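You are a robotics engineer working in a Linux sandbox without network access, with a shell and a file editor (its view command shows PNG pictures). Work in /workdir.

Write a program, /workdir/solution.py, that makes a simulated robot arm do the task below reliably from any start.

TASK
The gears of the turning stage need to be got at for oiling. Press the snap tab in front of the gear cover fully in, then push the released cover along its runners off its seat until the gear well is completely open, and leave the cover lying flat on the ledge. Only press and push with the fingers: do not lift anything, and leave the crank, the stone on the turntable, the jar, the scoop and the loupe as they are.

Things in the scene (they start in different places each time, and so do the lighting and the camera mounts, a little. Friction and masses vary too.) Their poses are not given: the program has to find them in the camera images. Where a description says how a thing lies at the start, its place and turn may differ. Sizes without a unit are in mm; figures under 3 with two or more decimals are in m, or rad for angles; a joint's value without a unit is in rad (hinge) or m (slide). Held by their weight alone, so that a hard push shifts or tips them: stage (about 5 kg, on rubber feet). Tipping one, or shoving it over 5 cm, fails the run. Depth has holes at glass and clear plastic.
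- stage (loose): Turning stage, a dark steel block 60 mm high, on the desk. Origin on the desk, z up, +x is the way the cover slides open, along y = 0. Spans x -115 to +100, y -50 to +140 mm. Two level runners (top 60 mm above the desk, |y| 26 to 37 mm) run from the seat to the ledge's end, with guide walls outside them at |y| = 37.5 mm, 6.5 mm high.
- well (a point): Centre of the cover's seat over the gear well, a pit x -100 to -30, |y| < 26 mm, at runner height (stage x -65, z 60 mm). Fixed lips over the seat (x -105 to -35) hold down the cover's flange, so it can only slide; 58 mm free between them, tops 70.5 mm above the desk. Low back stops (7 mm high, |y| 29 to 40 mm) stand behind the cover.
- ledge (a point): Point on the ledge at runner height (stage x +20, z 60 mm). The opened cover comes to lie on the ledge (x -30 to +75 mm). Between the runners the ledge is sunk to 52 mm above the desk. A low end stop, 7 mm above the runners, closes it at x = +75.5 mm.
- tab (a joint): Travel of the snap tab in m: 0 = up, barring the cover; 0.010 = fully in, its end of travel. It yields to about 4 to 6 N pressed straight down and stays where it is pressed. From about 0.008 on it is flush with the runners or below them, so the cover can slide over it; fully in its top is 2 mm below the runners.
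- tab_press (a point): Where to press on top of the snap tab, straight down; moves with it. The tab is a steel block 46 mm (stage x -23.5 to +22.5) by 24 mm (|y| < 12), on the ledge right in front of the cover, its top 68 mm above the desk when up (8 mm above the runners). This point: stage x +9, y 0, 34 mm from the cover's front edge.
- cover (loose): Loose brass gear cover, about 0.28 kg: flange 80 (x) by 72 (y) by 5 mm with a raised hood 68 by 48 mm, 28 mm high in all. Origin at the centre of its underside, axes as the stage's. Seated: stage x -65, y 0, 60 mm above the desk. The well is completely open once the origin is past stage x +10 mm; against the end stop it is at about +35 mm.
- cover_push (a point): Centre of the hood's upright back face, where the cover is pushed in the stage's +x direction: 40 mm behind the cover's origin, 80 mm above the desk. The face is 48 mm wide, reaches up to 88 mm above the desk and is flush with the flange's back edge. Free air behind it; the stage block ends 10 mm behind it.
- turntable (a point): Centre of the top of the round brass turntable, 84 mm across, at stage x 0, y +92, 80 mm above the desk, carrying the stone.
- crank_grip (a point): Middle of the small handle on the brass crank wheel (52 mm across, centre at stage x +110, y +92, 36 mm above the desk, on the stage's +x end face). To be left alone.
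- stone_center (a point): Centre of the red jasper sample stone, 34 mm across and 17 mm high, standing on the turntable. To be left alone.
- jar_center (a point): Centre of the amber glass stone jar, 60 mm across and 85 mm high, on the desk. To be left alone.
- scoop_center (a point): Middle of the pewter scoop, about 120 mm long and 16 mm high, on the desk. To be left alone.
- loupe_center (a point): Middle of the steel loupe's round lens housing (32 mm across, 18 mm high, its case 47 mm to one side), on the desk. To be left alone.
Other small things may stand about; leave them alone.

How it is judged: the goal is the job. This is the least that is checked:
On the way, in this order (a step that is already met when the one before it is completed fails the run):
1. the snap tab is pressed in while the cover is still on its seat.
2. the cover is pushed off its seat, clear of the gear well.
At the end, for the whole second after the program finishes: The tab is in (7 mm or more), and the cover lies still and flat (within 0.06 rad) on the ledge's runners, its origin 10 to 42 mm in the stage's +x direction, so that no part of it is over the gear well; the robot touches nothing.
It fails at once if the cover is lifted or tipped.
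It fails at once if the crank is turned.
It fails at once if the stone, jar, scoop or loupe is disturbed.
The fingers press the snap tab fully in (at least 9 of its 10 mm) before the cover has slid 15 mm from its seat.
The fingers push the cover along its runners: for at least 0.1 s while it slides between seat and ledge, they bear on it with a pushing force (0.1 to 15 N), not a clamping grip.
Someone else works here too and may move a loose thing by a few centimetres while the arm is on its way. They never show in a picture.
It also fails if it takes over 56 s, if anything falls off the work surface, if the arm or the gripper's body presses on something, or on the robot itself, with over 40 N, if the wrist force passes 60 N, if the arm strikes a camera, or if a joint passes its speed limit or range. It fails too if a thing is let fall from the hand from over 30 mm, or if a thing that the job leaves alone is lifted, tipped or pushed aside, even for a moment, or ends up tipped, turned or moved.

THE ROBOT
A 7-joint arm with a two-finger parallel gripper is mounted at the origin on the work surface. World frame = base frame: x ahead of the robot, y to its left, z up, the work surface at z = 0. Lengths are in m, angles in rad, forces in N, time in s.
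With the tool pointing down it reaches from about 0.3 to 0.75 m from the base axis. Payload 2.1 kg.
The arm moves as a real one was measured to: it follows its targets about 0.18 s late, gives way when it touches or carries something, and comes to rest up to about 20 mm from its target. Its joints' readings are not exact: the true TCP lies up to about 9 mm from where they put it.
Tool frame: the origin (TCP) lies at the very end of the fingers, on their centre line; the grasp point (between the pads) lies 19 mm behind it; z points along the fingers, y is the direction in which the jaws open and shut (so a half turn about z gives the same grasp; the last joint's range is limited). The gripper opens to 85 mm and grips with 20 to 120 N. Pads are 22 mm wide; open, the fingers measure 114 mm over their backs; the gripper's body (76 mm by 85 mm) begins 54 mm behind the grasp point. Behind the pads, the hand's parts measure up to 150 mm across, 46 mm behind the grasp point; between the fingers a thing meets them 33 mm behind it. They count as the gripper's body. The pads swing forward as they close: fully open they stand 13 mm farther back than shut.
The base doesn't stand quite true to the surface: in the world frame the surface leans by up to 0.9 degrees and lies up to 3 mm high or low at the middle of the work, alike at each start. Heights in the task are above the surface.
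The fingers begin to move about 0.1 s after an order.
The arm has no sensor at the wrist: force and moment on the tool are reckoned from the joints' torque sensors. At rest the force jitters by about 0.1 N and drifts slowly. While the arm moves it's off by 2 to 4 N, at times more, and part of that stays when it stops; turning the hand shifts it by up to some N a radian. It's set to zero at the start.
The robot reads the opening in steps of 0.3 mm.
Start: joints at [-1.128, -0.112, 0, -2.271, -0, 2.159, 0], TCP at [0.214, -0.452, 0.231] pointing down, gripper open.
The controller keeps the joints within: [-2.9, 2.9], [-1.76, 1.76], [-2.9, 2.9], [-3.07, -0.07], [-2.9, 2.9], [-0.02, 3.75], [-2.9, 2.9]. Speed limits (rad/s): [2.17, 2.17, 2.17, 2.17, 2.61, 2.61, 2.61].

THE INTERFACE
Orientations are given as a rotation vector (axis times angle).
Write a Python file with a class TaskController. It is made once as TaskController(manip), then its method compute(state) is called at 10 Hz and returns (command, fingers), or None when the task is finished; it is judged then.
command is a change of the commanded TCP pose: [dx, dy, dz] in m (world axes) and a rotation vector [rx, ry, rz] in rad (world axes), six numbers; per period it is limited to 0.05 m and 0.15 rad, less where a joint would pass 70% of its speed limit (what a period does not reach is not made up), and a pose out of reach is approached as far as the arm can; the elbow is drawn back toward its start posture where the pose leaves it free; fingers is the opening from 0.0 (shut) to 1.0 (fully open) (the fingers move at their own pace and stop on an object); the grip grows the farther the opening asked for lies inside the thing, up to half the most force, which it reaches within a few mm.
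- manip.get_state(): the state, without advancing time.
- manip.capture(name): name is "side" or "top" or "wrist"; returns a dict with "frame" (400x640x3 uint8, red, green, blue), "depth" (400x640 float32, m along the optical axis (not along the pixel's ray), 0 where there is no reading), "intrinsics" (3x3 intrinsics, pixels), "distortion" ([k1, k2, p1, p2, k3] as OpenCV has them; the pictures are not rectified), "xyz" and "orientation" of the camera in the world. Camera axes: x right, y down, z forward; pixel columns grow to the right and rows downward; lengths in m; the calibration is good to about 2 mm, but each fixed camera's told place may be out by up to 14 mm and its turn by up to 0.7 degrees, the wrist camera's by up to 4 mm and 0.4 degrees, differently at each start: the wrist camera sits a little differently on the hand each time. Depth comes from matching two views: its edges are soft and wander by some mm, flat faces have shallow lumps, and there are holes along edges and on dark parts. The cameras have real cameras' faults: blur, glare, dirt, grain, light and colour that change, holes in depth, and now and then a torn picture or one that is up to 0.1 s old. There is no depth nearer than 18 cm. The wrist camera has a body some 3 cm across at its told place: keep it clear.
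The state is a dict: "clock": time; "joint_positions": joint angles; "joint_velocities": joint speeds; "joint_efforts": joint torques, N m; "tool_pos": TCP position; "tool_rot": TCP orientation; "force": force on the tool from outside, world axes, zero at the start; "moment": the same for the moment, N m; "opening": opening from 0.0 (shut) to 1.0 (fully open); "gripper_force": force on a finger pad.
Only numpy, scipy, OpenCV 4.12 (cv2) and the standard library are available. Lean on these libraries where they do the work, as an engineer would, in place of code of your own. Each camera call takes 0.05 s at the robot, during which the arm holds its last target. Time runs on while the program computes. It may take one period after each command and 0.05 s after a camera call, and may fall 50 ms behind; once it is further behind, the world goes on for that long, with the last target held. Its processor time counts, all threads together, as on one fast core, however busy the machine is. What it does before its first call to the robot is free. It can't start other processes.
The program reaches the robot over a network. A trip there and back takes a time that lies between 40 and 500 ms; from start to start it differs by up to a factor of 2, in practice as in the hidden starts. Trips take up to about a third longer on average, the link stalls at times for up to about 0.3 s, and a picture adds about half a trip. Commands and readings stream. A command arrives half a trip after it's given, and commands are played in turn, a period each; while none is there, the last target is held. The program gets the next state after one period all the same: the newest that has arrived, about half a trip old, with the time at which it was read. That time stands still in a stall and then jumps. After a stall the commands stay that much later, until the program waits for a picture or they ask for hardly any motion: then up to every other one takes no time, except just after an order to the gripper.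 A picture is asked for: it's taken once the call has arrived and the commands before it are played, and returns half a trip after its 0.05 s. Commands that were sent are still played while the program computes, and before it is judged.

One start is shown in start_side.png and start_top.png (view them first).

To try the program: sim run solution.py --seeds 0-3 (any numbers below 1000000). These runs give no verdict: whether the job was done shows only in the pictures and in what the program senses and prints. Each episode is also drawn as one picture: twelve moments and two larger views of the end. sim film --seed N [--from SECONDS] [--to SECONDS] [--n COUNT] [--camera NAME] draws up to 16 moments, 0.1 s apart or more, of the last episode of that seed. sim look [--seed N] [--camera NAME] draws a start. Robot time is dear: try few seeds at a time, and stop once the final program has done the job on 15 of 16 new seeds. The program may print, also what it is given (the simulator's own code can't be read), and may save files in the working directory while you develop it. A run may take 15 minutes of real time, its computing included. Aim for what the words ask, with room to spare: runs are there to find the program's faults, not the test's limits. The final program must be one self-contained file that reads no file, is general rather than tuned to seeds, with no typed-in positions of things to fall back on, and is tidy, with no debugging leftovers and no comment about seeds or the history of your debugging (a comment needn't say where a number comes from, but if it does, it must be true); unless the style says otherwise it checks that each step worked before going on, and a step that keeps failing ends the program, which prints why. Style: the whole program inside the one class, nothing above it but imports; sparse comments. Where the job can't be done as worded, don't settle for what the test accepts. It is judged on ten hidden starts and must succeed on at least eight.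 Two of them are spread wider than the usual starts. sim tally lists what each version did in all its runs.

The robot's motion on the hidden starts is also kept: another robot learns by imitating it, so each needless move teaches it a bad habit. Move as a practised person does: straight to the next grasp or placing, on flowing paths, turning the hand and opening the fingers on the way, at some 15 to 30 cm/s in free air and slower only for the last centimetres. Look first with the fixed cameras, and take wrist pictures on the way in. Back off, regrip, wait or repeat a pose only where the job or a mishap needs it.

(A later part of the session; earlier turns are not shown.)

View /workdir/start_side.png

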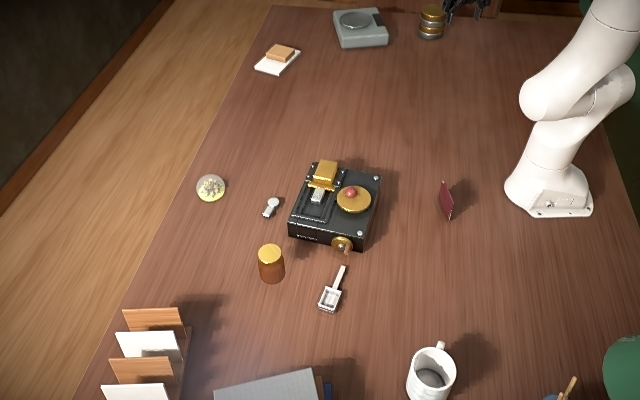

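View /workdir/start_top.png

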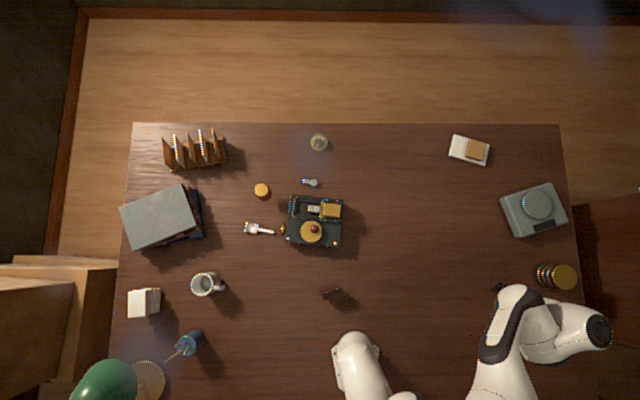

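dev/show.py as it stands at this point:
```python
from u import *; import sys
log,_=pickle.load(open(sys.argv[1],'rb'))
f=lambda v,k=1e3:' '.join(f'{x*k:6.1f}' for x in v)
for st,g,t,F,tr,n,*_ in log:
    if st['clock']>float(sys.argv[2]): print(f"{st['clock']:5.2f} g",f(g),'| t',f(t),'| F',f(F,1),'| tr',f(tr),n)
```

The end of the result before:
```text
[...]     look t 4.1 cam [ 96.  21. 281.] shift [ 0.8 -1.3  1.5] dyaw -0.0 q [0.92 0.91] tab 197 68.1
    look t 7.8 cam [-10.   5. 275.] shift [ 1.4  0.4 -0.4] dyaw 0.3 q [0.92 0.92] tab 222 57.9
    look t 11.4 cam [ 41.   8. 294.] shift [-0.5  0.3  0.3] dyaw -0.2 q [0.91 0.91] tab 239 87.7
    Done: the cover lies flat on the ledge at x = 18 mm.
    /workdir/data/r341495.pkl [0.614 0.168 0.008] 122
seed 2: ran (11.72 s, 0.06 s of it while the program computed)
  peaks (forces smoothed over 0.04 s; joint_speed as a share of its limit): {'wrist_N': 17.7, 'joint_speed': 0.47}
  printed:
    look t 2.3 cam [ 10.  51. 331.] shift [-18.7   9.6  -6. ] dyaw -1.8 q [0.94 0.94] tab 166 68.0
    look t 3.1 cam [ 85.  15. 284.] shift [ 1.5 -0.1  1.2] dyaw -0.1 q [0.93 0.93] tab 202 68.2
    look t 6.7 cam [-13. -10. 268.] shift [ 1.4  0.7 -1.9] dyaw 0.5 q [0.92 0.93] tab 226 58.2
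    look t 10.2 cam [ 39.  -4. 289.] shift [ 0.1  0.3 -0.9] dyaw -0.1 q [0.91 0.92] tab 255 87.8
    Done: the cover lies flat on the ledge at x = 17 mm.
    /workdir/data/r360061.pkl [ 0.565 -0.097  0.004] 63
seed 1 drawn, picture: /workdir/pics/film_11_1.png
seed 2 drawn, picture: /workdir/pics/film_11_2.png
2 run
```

```bash
cd /workdir; python3 dev/show.py data/r341495.pkl 2.4; python3 dev/show.py data/r360061.pkl 1.8
```

View /workdir/pics/film_11_2.png

```text
 2.49 g  -92.8  182.9  209.9 | t -138.8  290.5  224.3 | F    2.2   -0.7   -0.8 | tr    2.5    1.4    3.1 approach/glide
 2.59 g  -79.7  159.3  206.2 | t -122.9  264.8  222.5 | F    1.9   -1.2   -0.9 | tr    2.2    1.2    3.0 approach/glide
 2.69 g  -67.2  136.9  202.2 | t -107.6  239.2  220.0 | F    1.1   -0.9   -0.3 | tr    1.9    1.1    2.9 approach/glide
 2.79 g  -55.5  115.9  197.9 | t  -94.2  214.9  217.1 | F    2.5   -1.0   -1.1 | tr    1.6    0.9    2.8 approach/glide
 2.89 g  -44.6   96.3  193.2 | t  -81.6  191.4  213.6 | F    1.6   -0.1    0.0 | tr    1.2    0.7    2.7 approach/glide
 2.99 g  -34.6   78.3  188.2 | t  -69.5  168.6  209.7 | F    1.0    0.0   -0.1 | tr    0.9    0.6    2.6 approach/glide
 3.09 g  -25.6   62.2  182.8 | t  -58.0  146.7  205.5 | F    1.8   -0.6   -0.2 | tr    0.5    0.4    2.5 approach/glide
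 3.19 g  -17.7   48.1  177.0 | t  -47.0  125.9  201.0 | F    0.6   -1.0   -0.1 | tr    0.1    0.2    2.5 approach/glide
 3.29 g    9.9   32.4  159.7 | t   -9.5  100.2  182.9 | F    0.5   -1.3    0.2 | tr   -0.3    0.0    2.4 press_tab/line_up/glide
 3.58 g   11.2   23.0  152.4 | t   13.1   53.4  166.9 | F    2.2   -4.3   -1.0 | tr   -0.7   -0.2    2.4 press_tab/line_up/glide
 3.68 g   11.1   14.2  143.8 | t   14.7   48.1  162.9 | F    1.6   -2.8   -1.7 | tr   -1.2   -0.5    2.5 press_tab/line_up/glide
 3.79 g   10.4    6.9  135.1 | t   12.9   44.3  161.0 | F    1.7   -2.1   -1.8 | tr   -1.5   -0.7    2.7 press_tab/line_up/glide
 3.88 g    9.4    1.9  127.5 | t   12.3   39.0  158.9 | F    1.8   -1.7   -0.9 | tr   -1.7   -0.9    2.9 press_tab/line_up/glide
 3.99 g    9.0    0.0  122.0 | t   13.5   30.9  153.6 | F    1.9   -1.1   -0.0 | tr   -2.0   -1.1    3.1 press_tab/line_up/glide
 4.09 g    8.1    0.3  116.0 | t   13.9   24.5  144.4 | F    2.6   -2.1   -1.7 | tr   -2.3   -1.4    3.4 press_tab/glide
 4.38 g    8.2   -0.1  109.7 | t   11.9    9.8  120.5 | F    2.8   -0.9   -2.1 | tr   -2.6   -2.2    3.7 press_tab/glide
 4.48 g    8.3   -0.3  102.3 | t   11.3    8.5  118.2 | F    1.9   -0.3   -1.9 | tr   -3.0   -3.0    3.9 press_tab/glide
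 4.58 g    8.5   -0.3   94.5 | t   10.1    7.8  117.9 | F    1.8   -0.6   -1.5 | tr   -3.2   -3.8    4.1 press_tab/glide
 4.68 g    8.7   -0.2   87.0 | t    8.9    7.1  116.1 | F    2.0    0.1   -0.8 | tr   -3.3   -4.6    4.2 press_tab/glide
 4.78 g    8.9   -0.1   80.6 | t    8.5    6.2  112.0 | F    2.1   -0.7    0.1 | tr   -3.3   -5.4    4.3 press_tab/glide
 4.88 g    9.0   -0.0   76.0 | t    8.4    5.2  105.1 | F    0.9   -1.2    0.9 | tr   -3.3   -6.2    4.3 press_tab/glide
 4.98 g    9.0    0.0   72.5 | t    8.4    4.3   96.1 | F    0.0   -0.3    0.4 | tr   -3.3   -6.8    4.3 press_tab
 5.08 g    9.0    0.0   69.0 | t    8.3    3.8   87.8 | F    0.9   -0.9    0.4 | tr   -3.3   -7.4    4.3 press_tab
 5.18 g    9.0    0.0   65.5 | t    7.9    3.3   81.0 | F    1.3   -1.6    1.6 | tr   -3.1   -7.9    4.3 press_tab
 5.28 g    9.0    0.0   62.0 | t    7.5    2.8   76.4 | F    1.5   -2.3    1.3 | tr   -2.9   -8.3    4.3 press_tab
 5.38 g    9.0    0.0   58.5 | t    6.9    2.1   72.7 | F    1.6   -2.0    1.7 | tr   -2.6   -8.6    4.3 press_tab
 5.48 g    8.9    0.0   55.1 | t    6.4    1.5   70.0 | F    1.3   -1.5    2.2 | tr   -2.2   -8.8    4.3 press_tab
 5.58 g    8.9    0.0   52.6 | t    6.4    1.1   67.5 | F    1.5    0.2    5.7 | tr   -1.8   -9.0    4.3 press_tab
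 5.68 g    8.9    0.1   50.3 | t    6.5    1.1   67.0 | F    1.8    0.6    6.2 | tr   -1.3   -9.2    4.3 press_tab
 5.78 g    8.9    0.1   48.1 | t    6.5    1.1   66.3 | F    1.3    0.9    6.5 | tr   -0.9   -9.4    4.3 press_tab
 5.87 g    8.9    0.1   45.8 | t    6.6    1.0   65.2 | F    1.2    1.3    6.4 | tr   -0.5   -9.5    4.3 press_tab
 5.98 g    8.9    0.1   43.6 | t    6.7    1.0   62.8 | F    1.8    2.1    6.4 | tr   -0.1   -9.7    4.3 press_tab
 6.08 g    8.9    0.1   41.3 | t    6.8    0.9   60.6 | F    1.2    1.4    6.6 | tr    0.2   -9.9    4.3 press_tab
 6.18 g    8.9    0.1   41.0 | t    6.9    0.9   57.9 | F    1.9    3.4   13.4 | tr    0.6  -10.0    4.3 press_tab
 6.28 g    8.9    0.1   40.9 | t    6.9    0.8   57.8 | F    2.6    6.4   13.9 | tr    0.9  -10.1    4.3 press_tab
 6.38 g    9.1    0.1   44.8 | t    6.9    0.8   58.0 | F    2.6    6.5   14.4 | tr    1.3  -10.3    4.3 go_behind/glide
 6.48 g    9.2    0.1   54.4 | t    7.0    0.8   58.0 | F    2.3    6.4   14.5 | tr    1.6  -10.4    4.3 go_behind/glide
 6.58 g    8.2    0.0   68.0 | t    7.0    0.8   58.0 | F    2.2    6.3   14.0 | tr    2.0  -10.5    4.3 go_behind/glide
 6.67 g    5.4    0.0   83.2 | t    7.0    0.7   58.1 | F    1.9    5.9   11.7 | tr    2.3  -10.6    4.3 go_behind/glide
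 6.78 g   -0.0    0.0   97.9 | t    7.1    0.6   58.4 | F    1.6    4.8    6.0 | tr    2.6  -10.7    4.3 go_behind/glide
 6.88 g   -9.0    0.0  110.0 | t    8.0   -1.8   60.2 | F    2.1   -0.2   -0.1 | tr    2.7  -10.4    4.3 go_behind/glide
 6.98 g  -19.8   -0.0  120.3 | t    8.3   -7.4   66.1 | F    1.6   -2.2    0.0 | tr    2.7   -9.6    4.3 go_behind/glide
 7.08 g  -33.4   -0.0  127.2 | t    6.0  -10.8   77.3 | F    0.7   -1.5   -0.9 | tr    2.7   -8.6    4.3 go_behind/glide
 7.17 g  -49.0   -0.0  131.3 | t    1.2  -11.9   89.5 | F    1.7   -1.1   -0.9 | tr    2.9   -7.6    4.3 go_behind/glide
 7.28 g  -65.5   -0.0  133.1 | t   -9.1  -11.7  106.8 | F    1.1   -0.3    0.2 | tr    3.0   -6.7    4.4 go_behind/glide
 7.38 g  -81.8   -0.0  132.9 | t  -20.3  -10.6  118.8 | F    0.6   -0.1    1.4 | tr    3.0   -6.0    4.5 go_behind/glide
 7.47 g  -97.0   -0.0  131.4 | t  -32.7   -9.1  126.2 | F    2.2    0.2    0.4 | tr    3.1   -5.4    4.5 go_behind/glide
 7.58 g -110.1   -0.0  128.9 | t  -49.6   -5.9  131.6 | F    1.9   -0.8    0.7 | tr    3.0   -5.0    4.5 go_behind/glide
 7.68 g -120.0   -0.0  126.0 | t  -66.1   -2.4  135.0 | F    0.2   -1.7    0.8 | tr    3.0   -4.8    4.4 go_behind/glide
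 7.78 g -125.3    0.0  122.2 | t  -82.2    0.0  136.0 | F   -0.0   -1.9    2.1 | tr    3.1   -4.8    4.2 go_behind/glide
 8.07 g -129.5    0.0  115.3 | t -116.3    1.5  127.7 | F   -0.6   -1.8    1.6 | tr    3.0   -4.9    4.1 go_behind/glide
 8.18 g -132.4    0.0  106.4 | t -118.7    0.5  125.2 | F   -0.5   -2.1    1.9 | tr    3.0   -5.0    4.2 go_behind/glide
 8.28 g -134.1    0.0   96.8 | t -119.5   -0.6  123.7 | F    0.4   -1.7    2.0 | tr    2.9   -4.9    4.4 go_behind/glide
 8.38 g -134.6    0.0   87.7 | t -121.2   -0.7  121.1 | F    0.0   -1.5    2.8 | tr    2.7   -4.8    4.6 go_behind/glide
 8.47 g -133.9    0.0   80.4 | t -123.5    0.6  115.9 | F    0.7   -1.7    2.1 | tr    2.3   -4.9    4.9 go_behind/glide
 8.57 g -132.0   -0.0   76.0 | t -125.4    2.4  108.7 | F    0.4   -1.1    1.9 | tr    1.6   -5.2    5.1 go_behind/glide
 8.68 g -129.2   -0.0   73.2 | t -127.3    3.3   98.4 | F    0.4   -0.6    1.4 | tr    1.6   -5.6    5.2 push_cover
 8.78 g -125.0   -0.0   72.8 | t -128.1    3.2   88.8 | F    1.2   -1.6    0.7 | tr    1.6   -6.0    5.3 push_cover
 8.87 g -119.8   -0.0   73.5 | t -128.1    2.9   81.6 | F    1.5   -0.8    1.5 | tr    1.6   -6.4    4.9 push_cover
 8.97 g -114.0   -0.0   74.0 | t -127.8    2.6   76.1 | F    1.6   -0.7    0.6 | tr    1.6   -6.8    4.5 push_cover
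 9.07 g -107.1    0.0   74.4 | t -126.7    1.9   74.2 | F    0.4   -0.7    0.4 | tr    1.6   -7.0    4.4 push_cover
 9.17 g  -98.4    0.0   74.7 | t -124.2    0.4   74.1 | F   -0.3   -0.4    1.0 | tr    1.6   -7.1    4.2 push_cover
 9.28 g  -88.5    0.0   74.8 | t -119.4   -2.2   74.3 | F    0.8   -0.7    0.1 | tr    1.6   -6.8    4.1 push_cover
 9.37 g  -77.8    0.0   74.8 | t -114.4   -4.8   74.3 | F    0.7   -0.8    0.9 | tr    1.6   -6.1    4.0 push_cover
 9.47 g  -66.9    0.0   74.8 | t -108.1   -7.9   73.9 | F   -1.1   -0.5    0.8 | tr    1.6   -5.0    4.1 push_cover
 9.57 g  -56.2    0.0   74.6 | t -102.0   -9.2   73.0 | F   -1.0   -1.2    1.4 | tr    1.6   -3.8    4.3 push_cover
 9.68 g  -46.3    0.0   74.5 | t  -92.8  -10.0   72.1 | F   -1.0   -1.9    1.5 | tr    1.6   -2.6    4.6 push_cover
 9.78 g  -37.8    0.0   74.3 | t  -82.4  -10.2   71.9 | F    0.2   -0.3    2.3 | tr    1.6   -1.5    4.9 push_cover
 9.87 g  -31.0    0.0   74.2 | t  -72.0  -10.0   72.1 | F   -0.1   -0.4    0.8 | tr    1.6   -0.4    5.2 push_cover
 9.97 g  -26.6    0.0   74.0 | t  -60.6   -9.5   72.2 | F   -0.1   -0.1   -0.8 | tr    1.6    0.7    5.5 push_cover
10.07 g  -25.0   -0.0   74.0 | t  -50.1   -8.5   72.3 | F   -0.5   -1.1   -0.1 | tr    1.6    1.6    5.8 push_cover
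10.18 g  -25.0   -0.0   74.0 | t  -40.7   -7.0   72.4 | F   -1.1   -2.2    0.5 | tr    1.7    2.5    6.0 push_cover
10.28 g  -25.0   -0.0   74.0 | t  -34.4   -5.9   72.6 | F   -1.4   -2.1   -0.2 | tr    1.7    3.3    6.2 push_cover
10.37 g  -27.1   -0.0   74.4 | t  -30.9   -4.7   72.8 | F   -1.2   -2.4   -0.1 | tr    1.7    4.1    6.4 withdraw/glide
10.47 g  -31.9   -0.0   76.5 | t  -29.3   -3.1   73.1 | F   -1.1   -2.9    0.3 | tr    1.7    4.6    6.6 withdraw/glide
10.57 g  -37.2    0.0   81.3 | t  -28.9   -2.1   73.4 | F   -0.7   -3.0    0.1 | tr    1.7    4.9    6.7 withdraw/glide
10.67 g  -40.9   -0.0   90.0 | t  -28.8   -1.3   73.6 | F   -0.8   -3.0   -0.1 | tr    1.7    5.1    6.8 withdraw/glide
10.77 g  -43.5   -0.0  102.0 | t  -29.6   -0.8   74.3 | F   -0.1   -2.3   -0.2 | tr    1.7    5.3    6.8 withdraw/glide
10.88 g  -44.6   -0.0  118.5 | t  -32.9   -0.5   76.4 | F    0.0   -3.3   -0.2 | tr    1.8    5.3    6.9 withdraw/glide
10.97 g  -44.6   -0.0  136.5 | t  -37.5   -0.5   80.7 | F    0.2   -3.0   -0.6 | tr    1.9    5.4    6.9 withdraw/glide
11.06 g  -43.9    0.0  153.1 | t  -41.1    0.1   86.8 | F    0.5   -3.4   -1.2 | tr    2.0    5.4    7.0 withdraw/glide
11.16 g  -43.2    0.0  165.3 | t  -43.9    1.8   97.9 | F   -0.4   -2.4   -1.8 | tr    2.1    5.2    7.0 withdraw/glide
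11.27 g  -42.9    0.0  170.0 | t  -45.0    2.8  115.3 | F   -0.7   -1.1   -1.9 | tr    2.2    5.0    7.0 withdraw/glide
11.38 g  -42.4   -0.6  169.7 | t  -44.7    2.7  135.6 | F   -0.3   -2.7   -0.6 | tr    2.2    5.0    7.0 
 1.89 g  -98.5   38.6  192.7 | t -193.2   82.9  208.5 | F   -1.6   -0.0   -0.6 | tr    0.5    1.6    2.0 approach/glide
 1.99 g  -77.2   31.0  188.0 | t -164.9   75.7  205.4 | F   -0.5    0.0   -0.3 | tr    0.4    1.3    2.0 approach/glide
 2.09 g  -58.5   24.2  182.7 | t -137.8   67.6  202.1 | F   -2.6    0.0   -0.9 | tr    0.2    0.9    1.9 approach/glide
 2.19 g  -42.8   18.6  177.0 | t -113.7   59.2  198.3 | F   -2.5    0.6    1.2 | tr    0.1    0.5    1.9 approach/glide
 2.29 g  -16.8    5.3  176.3 | t  -76.5   38.9  198.5 | F   -1.4    1.2    0.7 | tr   -0.2    0.1    1.8 press_tab/line_up/glide
 2.58 g   -8.5    3.2  165.7 | t  -28.0   21.8  183.4 | F    0.2    0.3   -2.1 | tr   -0.3   -0.4    1.8 press_tab/line_up/glide
 2.68 g   -1.4    1.7  152.8 | t  -24.1   19.5  180.3 | F   -1.8   -0.1   -0.7 | tr   -0.4   -0.9    2.0 press_tab/line_up/glide
 2.78 g    4.2    0.7  139.8 | t  -22.7   17.1  178.4 | F   -2.0   -0.7    0.3 | tr   -0.4   -1.4    2.1 press_tab/line_up/glide
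 2.88 g    7.7    0.2  128.8 | t  -18.5   14.6  174.8 | F   -2.3   -0.2    0.0 | tr   -0.5   -1.9    2.2 press_tab/line_up/glide
 2.98 g    9.0    0.0  122.0 | t  -10.8   12.6  166.4 | F   -1.8   -0.6   -0.9 | tr   -0.5   -2.4    2.4 press_tab/line_up/glide
 3.08 g    8.3    0.0  115.7 | t   -3.8   11.5  152.9 | F   -2.3   -0.8   -0.5 | tr   -0.5   -3.2    2.5 press_tab/glide
 3.37 g    8.7   -0.0  109.1 | t    7.2    8.9  120.1 | F   -1.3   -1.9    0.2 | tr   -0.4   -4.0    2.5 press_tab/glide
 3.47 g    9.0   -0.0  101.7 | t    7.0    8.0  117.5 | F   -1.5   -2.1    0.5 | tr   -0.3   -4.8    2.5 press_tab/glide
 3.57 g    9.0   -0.0   94.0 | t    6.2    6.7  117.5 | F   -1.7   -2.1    1.3 | tr   -0.1   -5.5    2.6 press_tab/glide
 3.67 g    9.1   -0.0   86.8 | t    6.0    5.7  115.9 | F   -2.1   -2.2    1.8 | tr    0.2   -6.1    2.6 press_tab/glide
 3.77 g    9.0   -0.0   80.6 | t    6.7    4.8  111.5 | F   -2.0   -1.3    2.2 | tr    0.4   -6.7    2.6 press_tab/glide
 3.87 g    9.0    0.0   76.0 | t    7.5    4.0  104.4 | F   -1.6   -1.0    2.5 | tr    0.6   -7.2    2.6 press_tab/glide
 3.97 g    9.0    0.0   72.5 | t    8.1    3.4   95.9 | F   -1.6   -1.1    1.9 | tr    0.7   -7.7    2.6 press_tab
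 4.07 g    9.0    0.0   69.0 | t    8.3    3.0   87.7 | F   -1.4   -2.1    1.5 | tr    0.8   -8.1    2.6 press_tab
 4.16 g    9.0    0.0   65.5 | t    8.3    2.8   81.2 | F   -2.4   -1.6    1.6 | tr    0.9   -8.5    2.6 press_tab
 4.27 g    8.9    0.0   62.0 | t    8.2    2.4   75.7 | F   -1.7   -1.4    1.9 | tr    1.0   -8.9    2.6 press_tab
 4.37 g    8.9    0.0   58.5 | t    8.1    1.9   72.2 | F   -1.2   -2.0    2.4 | tr    1.2   -9.2    2.6 press_tab
 4.46 g    8.9    0.0   55.0 | t    8.0    1.4   69.6 | F   -0.1   -2.1    3.0 | tr    1.3   -9.4    2.6 press_tab
 4.57 g    8.9    0.0   52.6 | t    8.0    1.2   68.3 | F    0.0   -0.1    7.2 | tr    1.5   -9.6    2.6 press_tab
 4.67 g    8.9    0.0   50.2 | t    8.1    1.3   67.8 | F   -0.2    0.1    7.5 | tr    1.6   -9.8    2.6 press_tab
 4.77 g    8.9    0.0   47.8 | t    8.1    1.2   66.4 | F    0.0    0.0    7.2 | tr    1.8  -10.0    2.6 press_tab
 4.87 g    8.9    0.0   45.4 | t    8.2    1.2   64.0 | F    0.2   -0.1    7.4 | tr    1.9  -10.2    2.6 press_tab
 4.96 g    8.9    0.0   42.9 | t    8.2    1.2   61.3 | F   -0.2    0.1    7.0 | tr    2.0  -10.5    2.6 press_tab
 5.07 g    8.9    0.0   41.9 | t    8.3    1.1   58.9 | F   -0.8    4.9   12.1 | tr    2.1  -10.6    2.6 press_tab
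 5.17 g    8.9    0.0   41.9 | t    8.4    1.1   58.9 | F   -1.3    5.2   16.1 | tr    2.2  -10.8    2.6 press_tab
 5.27 g    9.1    0.0   44.7 | t    8.3    1.1   58.0 | F   -1.4    5.7   17.5 | tr    2.3  -11.0    2.6 go_behind/glide
 5.36 g    9.1    0.0   54.4 | t    8.3    1.1   58.0 | F   -1.5    6.0   18.1 | tr    2.4  -11.2    2.6 go_behind/glide
 5.47 g    8.2    0.0   68.0 | t    8.4    1.1   58.0 | F   -1.6    6.1   17.5 | tr    2.5  -11.4    2.6 go_behind/glide
 5.57 g    5.4    0.0   83.2 | t    8.4    1.1   58.1 | F   -1.6    5.9   14.7 | tr    2.6  -11.6    2.6 go_behind/glide
 5.67 g   -0.0    0.0   97.9 | t    8.5    1.0   58.3 | F   -1.4    4.6    8.9 | tr    2.7  -11.7    2.6 go_behind/glide
 5.76 g   -9.0   -0.0  110.0 | t    8.5   -1.3   59.9 | F   -0.6   -1.1    1.8 | tr    2.7  -11.5    2.6 go_behind/glide
 5.87 g  -19.8   -0.0  120.2 | t    8.2   -7.6   65.7 | F   -1.4   -1.2    1.2 | tr    2.7  -10.7    2.6 go_behind/glide
 5.97 g  -33.4   -0.0  127.2 | t    5.7  -11.7   75.7 | F   -0.1    0.0    0.7 | tr    2.8   -9.5    2.7 go_behind/glide
 6.07 g  -49.0   -0.0  131.3 | t    0.6  -13.8   89.3 | F   -0.3    0.1    0.1 | tr    3.0   -8.4    2.7 go_behind/glide
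 6.16 g  -65.5   -0.0  133.1 | t   -6.5  -14.8  102.6 | F    0.0   -0.2    0.4 | tr    3.1   -7.3    2.9 go_behind/glide
 6.27 g  -81.8   -0.0  132.9 | t  -17.4  -16.4  116.5 | F   -0.9   -1.8   -0.2 | tr    3.2   -6.2    2.9 go_behind/glide
 6.37 g  -97.0   -0.0  131.4 | t  -30.8  -17.8  125.4 | F   -1.1   -1.9   -0.5 | tr    3.2   -5.0    3.0 go_behind/glide
 6.47 g -110.1   -0.0  128.9 | t  -47.1  -18.0  129.7 | F   -1.5    0.5   -0.3 | tr    3.2   -3.8    3.0 go_behind/glide
 6.57 g -120.0   -0.0  126.0 | t  -64.8  -16.9  130.4 | F   -2.2    0.1   -0.5 | tr    3.2   -2.6    3.2 go_behind/glide
 6.67 g -125.3    0.0  122.2 | t  -82.2  -14.6  129.3 | F   -1.8    0.6   -0.5 | tr    3.2   -1.6    3.5 go_behind/glide
 6.97 g -129.5    0.0  115.3 | t -118.2   -7.0  123.1 | F   -1.6   -0.2   -0.2 | tr    3.1   -1.0    3.7 go_behind/glide
 7.07 g -132.4    0.0  106.4 | t -119.7   -6.2  122.4 | F   -1.0   -0.3    0.3 | tr    3.0   -0.5    3.9 go_behind/glide
 7.17 g -134.1    0.0   96.8 | t -120.1   -5.6  121.4 | F   -0.8   -0.3    1.0 | tr    2.8   -0.0    4.2 go_behind/glide
 7.27 g -134.6    0.0   87.7 | t -122.0   -4.5  118.7 | F   -1.2    0.8    1.3 | tr    2.4    0.4    4.4 go_behind/glide
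 7.37 g -133.9    0.0   80.4 | t -125.4   -2.4  114.4 | F   -0.3    1.2    0.8 | tr    2.1    0.7    4.6 go_behind/glide
 7.47 g -132.0   -0.0   76.0 | t -129.0   -0.2  108.2 | F   -0.8    1.2    0.4 | tr    1.8    0.7    4.8 go_behind/glide
 7.57 g -129.2   -0.0   73.2 | t -131.3    1.5  100.2 | F   -2.0    1.9    0.5 | tr    1.8    0.5    4.8 push_cover
 7.67 g -125.0   -0.0   72.8 | t -131.9    2.5   91.5 | F   -2.0    0.9   -0.6 | tr    1.8    0.2    4.8 push_cover
 7.77 g -119.8   -0.0   73.5 | t -131.7    2.9   84.0 | F   -2.0    1.0   -0.9 | tr    1.8   -0.2    4.8 push_cover
 7.87 g -114.0   -0.0   74.0 | t -131.5    2.9   78.8 | F   -2.0    0.6   -1.1 | tr    1.8   -0.6    4.7 push_cover
 7.97 g -107.1    0.0   74.4 | t -130.4    2.9   76.1 | F   -2.7    0.2   -0.8 | tr    1.8   -1.0    4.6 push_cover
 8.07 g  -98.4    0.0   74.7 | t -127.1    3.1   75.6 | F   -2.0    0.3    0.2 | tr    1.8   -1.5    4.2 push_cover
 8.16 g  -88.5    0.0   74.8 | t -122.3    3.4   75.7 | F   -2.6    0.3    0.0 | tr    1.8   -2.0    3.8 push_cover
 8.27 g  -77.8    0.0   74.8 | t -115.4    4.0   75.8 | F   -3.0    1.0   -0.6 | tr    1.8   -2.5    3.5 push_cover
 8.37 g  -66.9    0.0   74.8 | t -108.1    4.7   76.0 | F   -3.1    0.3   -0.7 | tr    1.8   -3.2    3.3 push_cover
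 8.47 g  -56.2    0.0   74.6 | t -100.0    5.4   76.2 | F   -2.8   -1.3   -1.3 | tr    1.8   -3.8    3.1 push_cover
 8.57 g  -46.3    0.0   74.5 | t  -90.2    5.9   76.5 | F   -3.8   -0.3   -1.6 | tr    1.8   -4.5    2.9 push_cover
 8.67 g  -37.8    0.0   74.3 | t  -79.1    5.7   76.7 | F   -3.5   -0.8   -0.5 | tr    1.8   -5.2    2.7 push_cover
 8.77 g  -31.0    0.0   74.2 | t  -67.6    4.9   76.8 | F   -4.0   -0.5   -1.3 | tr    1.8   -5.7    2.5 push_cover
 8.87 g  -26.6    0.0   74.0 | t  -56.7    3.8   77.0 | F   -2.9   -1.1    0.6 | tr    1.8   -6.2    2.2 push_cover
 8.97 g  -25.0   -0.0   74.0 | t  -46.9    2.8   76.8 | F   -2.3   -1.1   -0.7 | tr    1.8   -6.5    2.0 push_cover
 9.07 g  -25.0   -0.0   74.0 | t  -38.9    2.2   76.3 | F   -2.3   -0.2   -0.2 | tr    1.7   -6.8    1.7 push_cover
 9.17 g  -27.4   -0.0   74.4 | t  -32.8    1.5   75.7 | F   -3.4   -0.6   -0.1 | tr    1.7   -7.0    1.5 withdraw/glide
 9.27 g  -32.9   -0.0   76.5 | t  -29.2    0.8   75.0 | F   -3.2   -0.5   -0.6 | tr    1.8   -7.1    1.4 withdraw/glide
 9.37 g  -38.9   -0.0   81.3 | t  -28.1    0.2   74.5 | F   -3.2   -0.1   -0.1 | tr    1.8   -7.1    1.4 withdraw/glide
 9.47 g  -42.8    0.0   90.0 | t  -28.0   -0.1   74.1 | F   -3.1   -0.3   -0.5 | tr    1.8   -7.1    1.4 withdraw/glide
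 9.57 g  -45.7    0.0  102.0 | t  -28.9   -0.6   74.3 | F   -2.9    0.0   -0.4 | tr    1.8   -7.0    1.4 withdraw/glide
 9.62 g  -46.8    0.0  118.5 | t  -30.1   -1.3   74.5 | F   -2.2    0.2   -0.3 | tr    1.8   -6.8    1.3 withdraw/glide
 9.77 g  -46.8    0.0  136.5 | t  -35.8   -5.0   77.0 | F   -1.9    0.0   -0.6 | tr    1.9   -6.1    1.4 withdraw/glide
 9.87 g  -46.1   -0.0  153.1 | t  -39.8   -6.8   82.8 | F   -1.9   -0.0   -1.4 | tr    1.9   -5.4    1.4 withdraw/glide
 9.97 g  -45.2    0.0  165.3 | t  -42.5   -7.9   92.9 | F   -3.0   -0.3   -2.4 | tr    1.8   -4.6    1.4 withdraw/glide
10.07 g  -44.8    0.0  170.0 | t  -43.5   -8.4  107.8 | F   -1.9   -0.2   -1.9 | tr    1.6   -3.9    1.3 withdraw/glide
10.16 g  -44.8   -0.6  171.0 | t  -44.1   -9.0  125.5 | F   -1.8   -0.6   -2.2 | tr    1.6   -3.9    1.3
```

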